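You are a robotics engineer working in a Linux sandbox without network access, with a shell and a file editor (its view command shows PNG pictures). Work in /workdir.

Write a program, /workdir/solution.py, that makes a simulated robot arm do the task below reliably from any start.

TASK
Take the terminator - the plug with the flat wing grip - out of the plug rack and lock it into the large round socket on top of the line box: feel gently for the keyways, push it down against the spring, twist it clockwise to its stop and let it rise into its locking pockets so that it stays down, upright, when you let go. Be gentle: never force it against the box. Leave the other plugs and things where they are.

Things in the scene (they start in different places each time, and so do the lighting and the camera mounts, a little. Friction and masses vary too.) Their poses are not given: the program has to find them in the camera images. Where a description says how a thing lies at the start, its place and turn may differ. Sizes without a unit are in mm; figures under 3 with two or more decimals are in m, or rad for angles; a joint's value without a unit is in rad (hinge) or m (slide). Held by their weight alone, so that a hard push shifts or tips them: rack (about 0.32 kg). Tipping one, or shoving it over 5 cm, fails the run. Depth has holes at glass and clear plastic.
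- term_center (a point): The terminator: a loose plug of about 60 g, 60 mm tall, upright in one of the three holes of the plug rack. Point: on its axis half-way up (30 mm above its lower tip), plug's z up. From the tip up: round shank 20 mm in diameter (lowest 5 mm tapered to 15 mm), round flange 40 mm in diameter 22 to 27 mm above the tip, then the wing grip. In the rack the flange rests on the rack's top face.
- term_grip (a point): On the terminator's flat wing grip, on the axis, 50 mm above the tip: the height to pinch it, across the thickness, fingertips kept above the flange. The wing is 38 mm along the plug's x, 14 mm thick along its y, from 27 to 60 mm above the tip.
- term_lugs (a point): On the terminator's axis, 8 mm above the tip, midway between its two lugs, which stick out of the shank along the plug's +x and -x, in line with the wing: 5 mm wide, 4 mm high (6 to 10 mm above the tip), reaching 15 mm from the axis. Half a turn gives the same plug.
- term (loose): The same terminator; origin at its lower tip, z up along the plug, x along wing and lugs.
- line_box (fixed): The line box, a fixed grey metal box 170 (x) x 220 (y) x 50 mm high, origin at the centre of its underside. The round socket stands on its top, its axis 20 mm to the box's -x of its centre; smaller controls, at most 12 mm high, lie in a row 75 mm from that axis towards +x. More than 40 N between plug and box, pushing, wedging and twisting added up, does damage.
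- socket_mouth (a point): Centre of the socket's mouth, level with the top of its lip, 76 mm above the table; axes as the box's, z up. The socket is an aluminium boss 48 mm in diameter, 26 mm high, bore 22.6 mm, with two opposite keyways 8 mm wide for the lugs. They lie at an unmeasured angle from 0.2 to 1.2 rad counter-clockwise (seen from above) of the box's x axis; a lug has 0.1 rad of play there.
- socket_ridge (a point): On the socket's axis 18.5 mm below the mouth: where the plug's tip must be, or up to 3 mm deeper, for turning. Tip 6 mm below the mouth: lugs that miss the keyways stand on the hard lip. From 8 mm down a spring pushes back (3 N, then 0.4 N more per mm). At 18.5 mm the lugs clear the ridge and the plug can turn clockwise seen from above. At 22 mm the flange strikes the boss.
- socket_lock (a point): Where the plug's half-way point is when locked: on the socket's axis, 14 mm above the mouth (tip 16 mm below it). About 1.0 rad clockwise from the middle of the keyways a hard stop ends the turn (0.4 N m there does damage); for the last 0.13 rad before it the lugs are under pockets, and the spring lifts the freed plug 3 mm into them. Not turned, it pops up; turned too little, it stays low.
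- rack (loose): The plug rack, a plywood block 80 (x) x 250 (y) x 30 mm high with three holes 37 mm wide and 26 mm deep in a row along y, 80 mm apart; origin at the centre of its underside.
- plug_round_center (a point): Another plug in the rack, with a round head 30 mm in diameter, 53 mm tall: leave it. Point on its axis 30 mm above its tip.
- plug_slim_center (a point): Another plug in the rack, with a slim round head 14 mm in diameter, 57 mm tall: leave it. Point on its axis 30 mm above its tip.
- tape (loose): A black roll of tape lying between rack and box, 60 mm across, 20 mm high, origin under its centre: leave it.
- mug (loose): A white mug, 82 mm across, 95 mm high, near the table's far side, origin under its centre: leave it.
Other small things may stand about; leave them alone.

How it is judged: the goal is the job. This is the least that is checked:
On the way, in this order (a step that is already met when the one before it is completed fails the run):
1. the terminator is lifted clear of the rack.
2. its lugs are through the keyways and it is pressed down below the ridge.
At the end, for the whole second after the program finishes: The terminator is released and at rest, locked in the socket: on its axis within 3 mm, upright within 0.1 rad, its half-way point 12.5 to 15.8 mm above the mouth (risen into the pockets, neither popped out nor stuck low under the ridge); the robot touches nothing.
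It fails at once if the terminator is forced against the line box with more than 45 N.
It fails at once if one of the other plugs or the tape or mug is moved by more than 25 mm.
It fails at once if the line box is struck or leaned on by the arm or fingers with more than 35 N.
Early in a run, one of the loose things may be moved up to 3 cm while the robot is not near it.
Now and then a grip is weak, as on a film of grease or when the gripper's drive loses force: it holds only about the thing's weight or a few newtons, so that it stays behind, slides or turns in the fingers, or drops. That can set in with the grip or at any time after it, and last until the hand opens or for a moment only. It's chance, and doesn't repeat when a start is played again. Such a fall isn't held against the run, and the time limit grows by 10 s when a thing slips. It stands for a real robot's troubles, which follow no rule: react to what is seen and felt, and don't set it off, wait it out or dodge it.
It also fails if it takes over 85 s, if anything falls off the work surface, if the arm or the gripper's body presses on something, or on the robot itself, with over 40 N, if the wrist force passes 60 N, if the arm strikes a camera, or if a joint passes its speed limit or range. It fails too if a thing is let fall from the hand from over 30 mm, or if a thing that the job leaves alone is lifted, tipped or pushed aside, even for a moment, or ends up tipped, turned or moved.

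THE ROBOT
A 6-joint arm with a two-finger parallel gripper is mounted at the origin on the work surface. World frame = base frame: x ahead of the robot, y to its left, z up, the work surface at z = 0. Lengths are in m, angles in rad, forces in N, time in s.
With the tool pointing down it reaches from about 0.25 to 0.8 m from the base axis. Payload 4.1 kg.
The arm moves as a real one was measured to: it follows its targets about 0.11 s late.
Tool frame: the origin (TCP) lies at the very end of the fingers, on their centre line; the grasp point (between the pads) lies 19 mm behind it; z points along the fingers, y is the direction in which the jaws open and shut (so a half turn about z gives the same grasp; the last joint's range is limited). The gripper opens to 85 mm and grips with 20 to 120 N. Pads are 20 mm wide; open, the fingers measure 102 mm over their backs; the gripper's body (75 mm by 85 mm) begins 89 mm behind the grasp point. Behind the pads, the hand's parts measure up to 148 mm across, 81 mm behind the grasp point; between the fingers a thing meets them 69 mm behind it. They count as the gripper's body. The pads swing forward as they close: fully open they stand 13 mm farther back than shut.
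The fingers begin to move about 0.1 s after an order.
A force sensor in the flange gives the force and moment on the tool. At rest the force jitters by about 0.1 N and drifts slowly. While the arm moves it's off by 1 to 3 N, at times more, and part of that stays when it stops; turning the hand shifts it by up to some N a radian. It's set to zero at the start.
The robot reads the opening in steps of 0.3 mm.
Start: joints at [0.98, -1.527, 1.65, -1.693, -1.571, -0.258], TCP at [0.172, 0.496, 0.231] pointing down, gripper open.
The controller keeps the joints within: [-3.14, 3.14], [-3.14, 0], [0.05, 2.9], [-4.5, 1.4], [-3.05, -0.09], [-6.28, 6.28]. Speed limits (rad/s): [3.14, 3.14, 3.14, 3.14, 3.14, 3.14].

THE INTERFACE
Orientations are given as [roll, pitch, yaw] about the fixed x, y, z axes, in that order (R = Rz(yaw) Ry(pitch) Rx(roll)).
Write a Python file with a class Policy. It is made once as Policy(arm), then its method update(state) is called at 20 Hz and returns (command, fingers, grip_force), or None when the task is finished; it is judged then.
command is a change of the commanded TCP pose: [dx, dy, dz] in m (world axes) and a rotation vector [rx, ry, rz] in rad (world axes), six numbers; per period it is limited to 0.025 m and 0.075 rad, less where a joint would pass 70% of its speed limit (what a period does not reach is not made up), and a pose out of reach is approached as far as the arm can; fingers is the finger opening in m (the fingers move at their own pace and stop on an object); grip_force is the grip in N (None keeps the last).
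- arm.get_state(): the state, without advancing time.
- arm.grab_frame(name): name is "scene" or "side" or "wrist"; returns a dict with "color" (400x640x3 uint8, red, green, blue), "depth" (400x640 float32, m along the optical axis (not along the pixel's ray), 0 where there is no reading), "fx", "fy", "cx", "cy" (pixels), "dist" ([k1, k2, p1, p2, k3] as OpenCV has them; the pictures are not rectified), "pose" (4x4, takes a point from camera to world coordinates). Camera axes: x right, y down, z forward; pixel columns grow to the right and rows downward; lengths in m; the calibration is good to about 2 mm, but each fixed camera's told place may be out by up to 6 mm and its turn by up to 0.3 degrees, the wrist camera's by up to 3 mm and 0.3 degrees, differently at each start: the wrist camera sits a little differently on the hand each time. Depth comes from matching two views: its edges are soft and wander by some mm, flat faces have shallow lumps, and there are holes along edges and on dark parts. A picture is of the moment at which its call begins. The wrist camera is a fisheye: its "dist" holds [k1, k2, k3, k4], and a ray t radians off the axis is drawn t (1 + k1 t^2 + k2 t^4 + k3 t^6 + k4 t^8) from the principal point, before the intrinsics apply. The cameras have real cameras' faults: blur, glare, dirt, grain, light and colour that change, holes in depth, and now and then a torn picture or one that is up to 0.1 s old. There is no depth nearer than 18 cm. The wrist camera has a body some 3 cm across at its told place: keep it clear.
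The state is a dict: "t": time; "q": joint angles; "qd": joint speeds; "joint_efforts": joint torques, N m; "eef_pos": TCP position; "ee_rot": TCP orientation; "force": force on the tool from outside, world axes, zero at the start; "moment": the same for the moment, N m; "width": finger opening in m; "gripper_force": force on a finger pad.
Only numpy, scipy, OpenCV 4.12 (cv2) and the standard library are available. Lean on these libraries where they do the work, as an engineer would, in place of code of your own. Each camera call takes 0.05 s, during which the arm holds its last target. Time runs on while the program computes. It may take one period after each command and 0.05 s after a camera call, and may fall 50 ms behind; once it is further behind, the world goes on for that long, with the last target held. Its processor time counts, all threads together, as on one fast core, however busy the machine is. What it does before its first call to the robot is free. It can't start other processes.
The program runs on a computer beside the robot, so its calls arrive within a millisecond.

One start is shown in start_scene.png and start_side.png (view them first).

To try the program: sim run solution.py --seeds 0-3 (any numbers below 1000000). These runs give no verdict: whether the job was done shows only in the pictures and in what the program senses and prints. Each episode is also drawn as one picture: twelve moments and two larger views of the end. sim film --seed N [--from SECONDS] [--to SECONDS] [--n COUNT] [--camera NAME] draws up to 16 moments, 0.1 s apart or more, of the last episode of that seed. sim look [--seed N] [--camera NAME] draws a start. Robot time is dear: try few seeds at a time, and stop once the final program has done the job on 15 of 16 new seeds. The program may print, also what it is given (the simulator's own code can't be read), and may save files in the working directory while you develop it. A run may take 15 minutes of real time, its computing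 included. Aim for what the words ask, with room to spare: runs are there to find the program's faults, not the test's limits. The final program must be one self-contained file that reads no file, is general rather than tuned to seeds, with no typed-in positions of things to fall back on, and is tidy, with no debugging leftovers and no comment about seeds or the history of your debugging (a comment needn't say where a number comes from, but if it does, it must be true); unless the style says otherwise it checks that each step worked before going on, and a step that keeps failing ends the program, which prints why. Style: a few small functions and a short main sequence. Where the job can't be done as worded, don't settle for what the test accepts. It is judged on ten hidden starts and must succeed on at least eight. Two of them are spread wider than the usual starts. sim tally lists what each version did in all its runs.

View /workdir/start_scene.png

View /workdir/start_side.png

```bash
cd /workdir; ls -la; sim --help; sim run --help; sim look --help; sim film --help; nproc; python3 -c "import cv2,scipy,numpy;print(cv2.__version__,scipy.__version__,numpy.__version__)"
```

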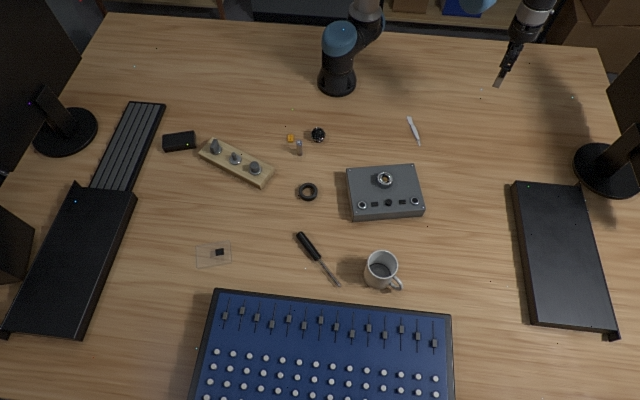

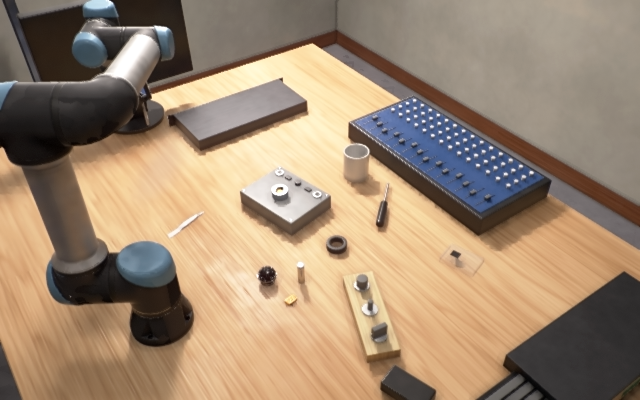

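```text
total 696
drwxr-xr-x  3 agent agent   4096 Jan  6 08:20 .
drwxr-xr-x 23 root  root    4096 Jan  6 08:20 ..
drwxr-xr-x  2 agent agent   4096 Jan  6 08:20 pics
-rw-r--r--  1 agent agent 352290 Jan  1  1970 start_scene.png
-rw-r--r--  1 agent agent 341961 Jan  1  1970 start_side.png
usage: sim [-h] {run,look,film,tally} ...

positional arguments:
  {run,look,film,tally}

options:
  -h, --help            show this help message and exit
usage: sim run [-h] [--seeds SEEDS] [--film] program

positional arguments:
  program

options:
  -h, --help     show this help message and exit
  --seeds SEEDS
  --film
usage: sim look [-h] [--seed SEED] [--camera CAMERA]

options:
  -h, --help       show this help message and exit
  --seed SEED
  --camera CAMERA
usage: sim film [-h] [--seed SEED] [--from START] [--to STOP] [--n N]
                [--camera CAMERA]

options:
  -h, --help       show this help message and exit
  --seed SEED
  --from START
  --to STOP
  --n N
  --camera CAMERA
4
4.12.0 1.16.1 2.3.5
```

```bash
cd /workdir; for s in 1 2 3 4 5 6; do sim look --seed $s --camera scene; done; sim look --seed 1 --camera wrist; ls pics; sim tally
```

```text
picture: /workdir/pics/look_1.png
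picture: /workdir/pics/look_2.png
picture: /workdir/pics/look_3.png
picture: /workdir/pics/look_4.png
picture: /workdir/pics/look_5.png
picture: /workdir/pics/look_6.png
picture: /workdir/pics/look_7.png
look_1.png
look_2.png
look_3.png
look_4.png
look_5.png
look_6.png
look_7.png
no runs yet
```

```bash
cd /workdir; python3 -c "
import cv2,numpy as np
I=[cv2.imread(f'pics/look_{i}.png') for i in range(1,8)]
print([i.shape for i in I])
cv2.imwrite('m.png',np.vstack([np.hstack(I[0:2]),np.hstack(I[2:4]),np.hstack(I[4:6])]))"
```

View /workdir/m.png

View /workdir/pics/look_7.png

```text
[(400, 640, 3), (400, 640, 3), (400, 640, 3), (400, 640, 3), (400, 640, 3), (400, 640, 3), (400, 640, 3)]
```

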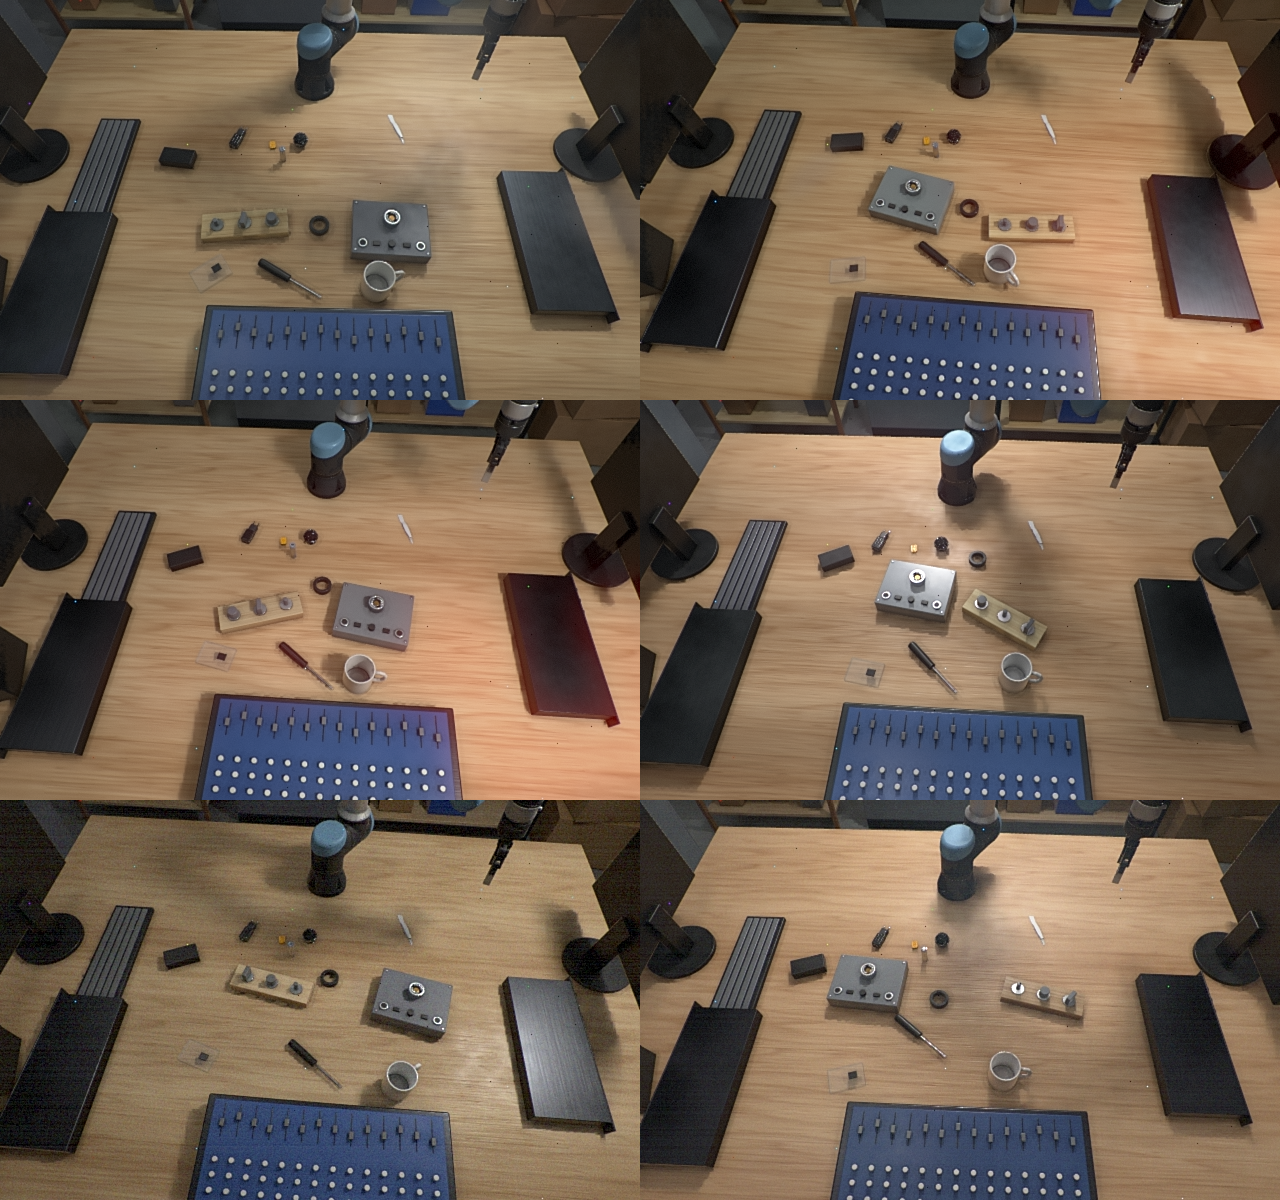

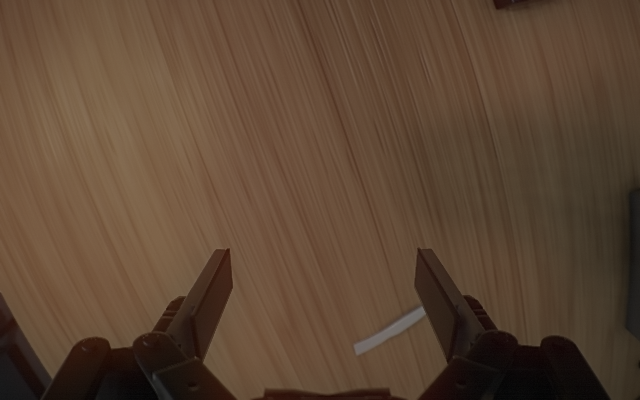

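```bash
cd /workdir; mkdir -p d; cat > cap0.py <<'E'
import numpy as np, pickle, time, os
class Policy:
    def __init__(s, arm):
        s.arm=arm
    def update(s, st):
        F={n:[s.arm.grab_frame(n) for _ in range(3)] for n in ('scene','side','wrist')}
        k=len([f for f in os.listdir('/workdir/d') if f.startswith('s0_')])
        pickle.dump((st,F),open(f'/workdir/d/s0_{time.time():.3f}.pk','wb'))
        np.set_printoptions(precision=4,suppress=True)
        print(st)
        for n in F: print(n,{k:v for k,v in F[n][0].items() if k not in('color','depth')})
        return None
E
sim run cap0.py --seeds 0-3; ls d
```

```text
seed 0: ran (1.75 s)
  peaks (forces smoothed over 0.04 s; joint_speed as a share of its limit): {'wrist_N': 0.02, 'joint_speed': 0.0}
  printed:
    {'t': 0.0, 'q': array([ 0.9799, -1.5271,  1.6496, -1.6932, -1.5708, -0.2581]), 'qd': array([ 0.0001, -0.0003, -0.0007, -0.0006, -0.0006,  0.0001]), 'joint_efforts': array([  0.0281, -24.7525, -22.9603,  -2.5552,   0.0005,   0.0136]), 'eef_pos': array([0.1715, 0.4962, 0.2312]), 'ee_rot': array([-3.1416,  0.0001,  1.238 ]), 'force': array([0., 0., 0.]), 'moment': array([-0.0001, -0.0011,  0.0006]), 'gripper_force': 0.0, 'width': 0.08532400000000001}
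    scene {'fx': 391.31, 'fy': 390.74, 'cx': 316.67, 'cy': 197.13, 'dist': array([-0.0538,  0.0624,  0.0001,  0.0006, -0.0206]), 'pose': array([[-0.0754,  0.8622, -0.501 ,  1.1139],
           [ 0.9971,  0.0681, -0.0329,  0.0529],
           [ 0.0057, -0.502 , -0.8648,  1.0807],
           [ 0.    ,  0.    ,  0.    ,  1.    ]])}
    side {'fx': 600.5, 'fy': 600.5, 'cx': 332.1, 'cy': 203.9, 'dist': array([0.0734, 0.    , 0.    , 0.    , 0.    ]), 'pose': array([[ 0.8078, -0.3849,  0.4464, -0.2087],
           [-0.5894, -0.5353,  0.605 , -1.0223],
           [ 0.0061, -0.7519, -0.6593,  1.1924],
           [ 0.    ,  0.    ,  0.    ,  1.    ]])}
    wrist {'fx': 419.3, 'fy': 419.0, 'cx': 319.5, 'cy': 199.5, 'dist': array([-0.012,  0.   ,  0.   ,  0.   ]), 'pose': array([[ 0.9449, -0.3156, -0.0867,  0.1944],
           [-0.3273, -0.9113, -0.2499,  0.5706],
           [-0.0001,  0.2645, -0.9644,  0.4191],
           [ 0.    ,  0.    ,  0.    ,  1.    ]])}
seed 1: ran (1.75 s)
  peaks (forces smoothed over 0.04 s; joint_speed as a share of its limit): {'wrist_N': 0.02, 'joint_speed': 0.0}
  printed:
    {'t': 0.0, 'q': array([ 0.9799, -1.5271,  1.6496, -1.6932, -1.5708, -0.2581]), 'qd': array([-0.0005,  0.0001, -0.0006, -0.0003,  0.0009,  0.0008]), 'joint_efforts': array([  0.0355, -24.797 , -22.9435,  -2.5501,   0.0381,   0.0317]), 'eef_pos': array([0.1715, 0.4962, 0.2312]), 'ee_rot': array([-3.1416,  0.0001,  1.238 ]), 'force': array([0., 0., 0.]), 'moment': array([0.0124, 0.0083, 0.0047]), 'gripper_force': 0.0, 'width': 0.08532400000000001}
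    scene {'fx': 391.31, 'fy': 390.74, 'cx': 316.67, 'cy': 197.13, 'dist': array([-0.0538,  0.0624,  0.0001,  0.0006, -0.0206]), 'pose': array([[-0.0236,  0.8579, -0.5133,  1.1167],
           [ 0.9997,  0.0235, -0.0067,  0.0315],
           [ 0.0063, -0.5133, -0.8582,  1.0423],
           [ 0.    ,  0.    ,  0.    ,  1.    ]])}
    side {'fx': 600.5, 'fy': 600.5, 'cx': 332.1, 'cy': 203.9, 'dist': array([0.0734, 0.    , 0.    , 0.    , 0.    ]), 'pose': array([[ 0.7927, -0.4178,  0.444 , -0.2091],
           [-0.6093, -0.5186,  0.5998, -1.008 ],
           [-0.0203, -0.746 , -0.6657,  1.2068],
           [ 0.    ,  0.    ,  0.    ,  1.    ]])}
    wrist {'fx': 419.3, 'fy': 419.0, 'cx': 319.5, 'cy': 199.5, 'dist': array([-0.012,  0.   ,  0.   ,  0.   ]), 'pose': array([[ 0.9449, -0.3156, -0.0867,  0.1944],
           [-0.3273, -0.9113, -0.2499,  0.5706],
           [-0.0001,  0.2645, -0.9644,  0.4191],
           [ 0.    ,  0.    ,  0.    ,  1.    ]])}
seed 2: ran (1.75 s)
  peaks (forces smoothed over 0.04 s; joint_speed as a share of its limit): {'wrist_N': 0.02, 'joint_speed': 0.0}
  printed:
    {'t': 0.0, 'q': array([ 0.9799, -1.5271,  1.6496, -1.6932, -1.5708, -0.2581]), 'qd': array([-0.0006, -0.0004,  0.0006,  0.    ,  0.0006, -0.0005]), 'joint_efforts': array([  0.0283, -24.827 , -22.9617,  -2.5559,   0.0036,  -0.0245]), 'eef_pos': array([0.1715, 0.4962, 0.2312]), 'ee_rot': array([-3.1416,  0.0001,  1.238 ]), 'force': array([0., 0., 0.]), 'moment': array([-0.0002,  0.0018,  0.0014]), 'gripper_force': 0.0, 'width': 0.08532400000000001}
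    scene {'fx': 391.31, 'fy': 390.74, 'cx': 316.67, 'cy': 197.13, 'dist': array([-0.0538,  0.0624,  0.0001,  0.0006, -0.0206]), 'pose': array([[-0.0818,  0.8589, -0.5055,  1.1332],
           [ 0.9966,  0.0655, -0.0498,  0.0591],
           [-0.0097, -0.5079, -0.8614,  1.0665],
           [ 0.    ,  0.    ,  0.    ,  1.    ]])}
    side {'fx': 600.5, 'fy': 600.5, 'cx': 332.1, 'cy': 203.9, 'dist': array([0.0734, 0.    , 0.    , 0.    , 0.    ]), 'pose': array([[ 0.7968, -0.4001,  0.4529, -0.2129],
           [-0.6042, -0.5391,  0.5867, -1.0041],
           [ 0.0094, -0.7411, -0.6713,  1.2285],
           [ 0.    ,  0.    ,  0.    ,  1.    ]])}
    wrist {'fx': 419.3, 'fy': 419.0, 'cx': 319.5, 'cy': 199.5, 'dist': array([-0.012,  0.   ,  0.   ,  0.   ]), 'pose': array([[ 0.9449, -0.3156, -0.0867,  0.1944],
           [-0.3273, -0.9113, -0.2499,  0.5706],
           [-0.0001,  0.2645, -0.9644,  0.4191],
           [ 0.    ,  0.    ,  0.    ,  1.    ]])}
seed 3: ran (1.75 s)
  peaks (forces smoothed over 0.04 s; joint_speed as a share of its limit): {'wrist_N': 0.02, 'joint_speed': 0.0}
  printed:
    {'t': 0.0, 'q': array([ 0.9799, -1.5271,  1.6496, -1.6932, -1.5708, -0.2581]), 'qd': array([-0.0007,  0.0003,  0.0001,  0.0002, -0.0001, -0.0003]), 'joint_efforts': array([ -0.0002, -24.8773, -22.9693,  -2.5177,   0.0196,  -0.0049]), 'eef_pos': array([0.1715, 0.4962, 0.2312]), 'ee_rot': array([-3.1416,  0.0001,  1.238 ]), 'force': array([0., 0., 0.]), 'moment': array([-0.0098,  0.0015,  0.0075]), 'gripper_force': 0.0, 'width': 0.08532400000000001}
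    scene {'fx': 391.31, 'fy': 390.74, 'cx': 316.67, 'cy': 197.13, 'dist': array([-0.0538,  0.0624,  0.0001,  0.0006, -0.0206]), 'pose': array([[-0.0663,  0.8607, -0.5048,  1.1324],
           [ 0.9978,  0.0547, -0.0377,  0.0437],
           [-0.0048, -0.5062, -0.8624,  1.0677],
           [ 0.    ,  0.    ,  0.    ,  1.    ]])}
    side {'fx': 600.5, 'fy': 600.5, 'cx': 332.1, 'cy': 203.9, 'dist': array([0.0734, 0.    , 0.    , 0.    , 0.    ]), 'pose': array([[ 0.7977, -0.3923,  0.4581, -0.2292],
           [-0.603 , -0.5326,  0.5939, -0.9985],
           [ 0.011 , -0.7499, -0.6614,  1.1931],
           [ 0.    ,  0.    ,  0.    ,  1.    ]])}
    wrist {'fx': 419.3, 'fy': 419.0, 'cx': 319.5, 'cy': 199.5, 'dist': array([-0.012,  0.   ,  0.   ,  0.   ]), 'pose': array([[ 0.9449, -0.3156, -0.0867,  0.1944],
           [-0.3273, -0.9113, -0.2499,  0.5706],
           [-0.0001,  0.2645, -0.9644,  0.4191],
           [ 0.    ,  0.    ,  0.    ,  1.    ]])}
4 run
s0_1799223933.993.pk
s0_1799223934.006.pk
s0_1799223934.122.pk
s0_1799223935.104.pk
```

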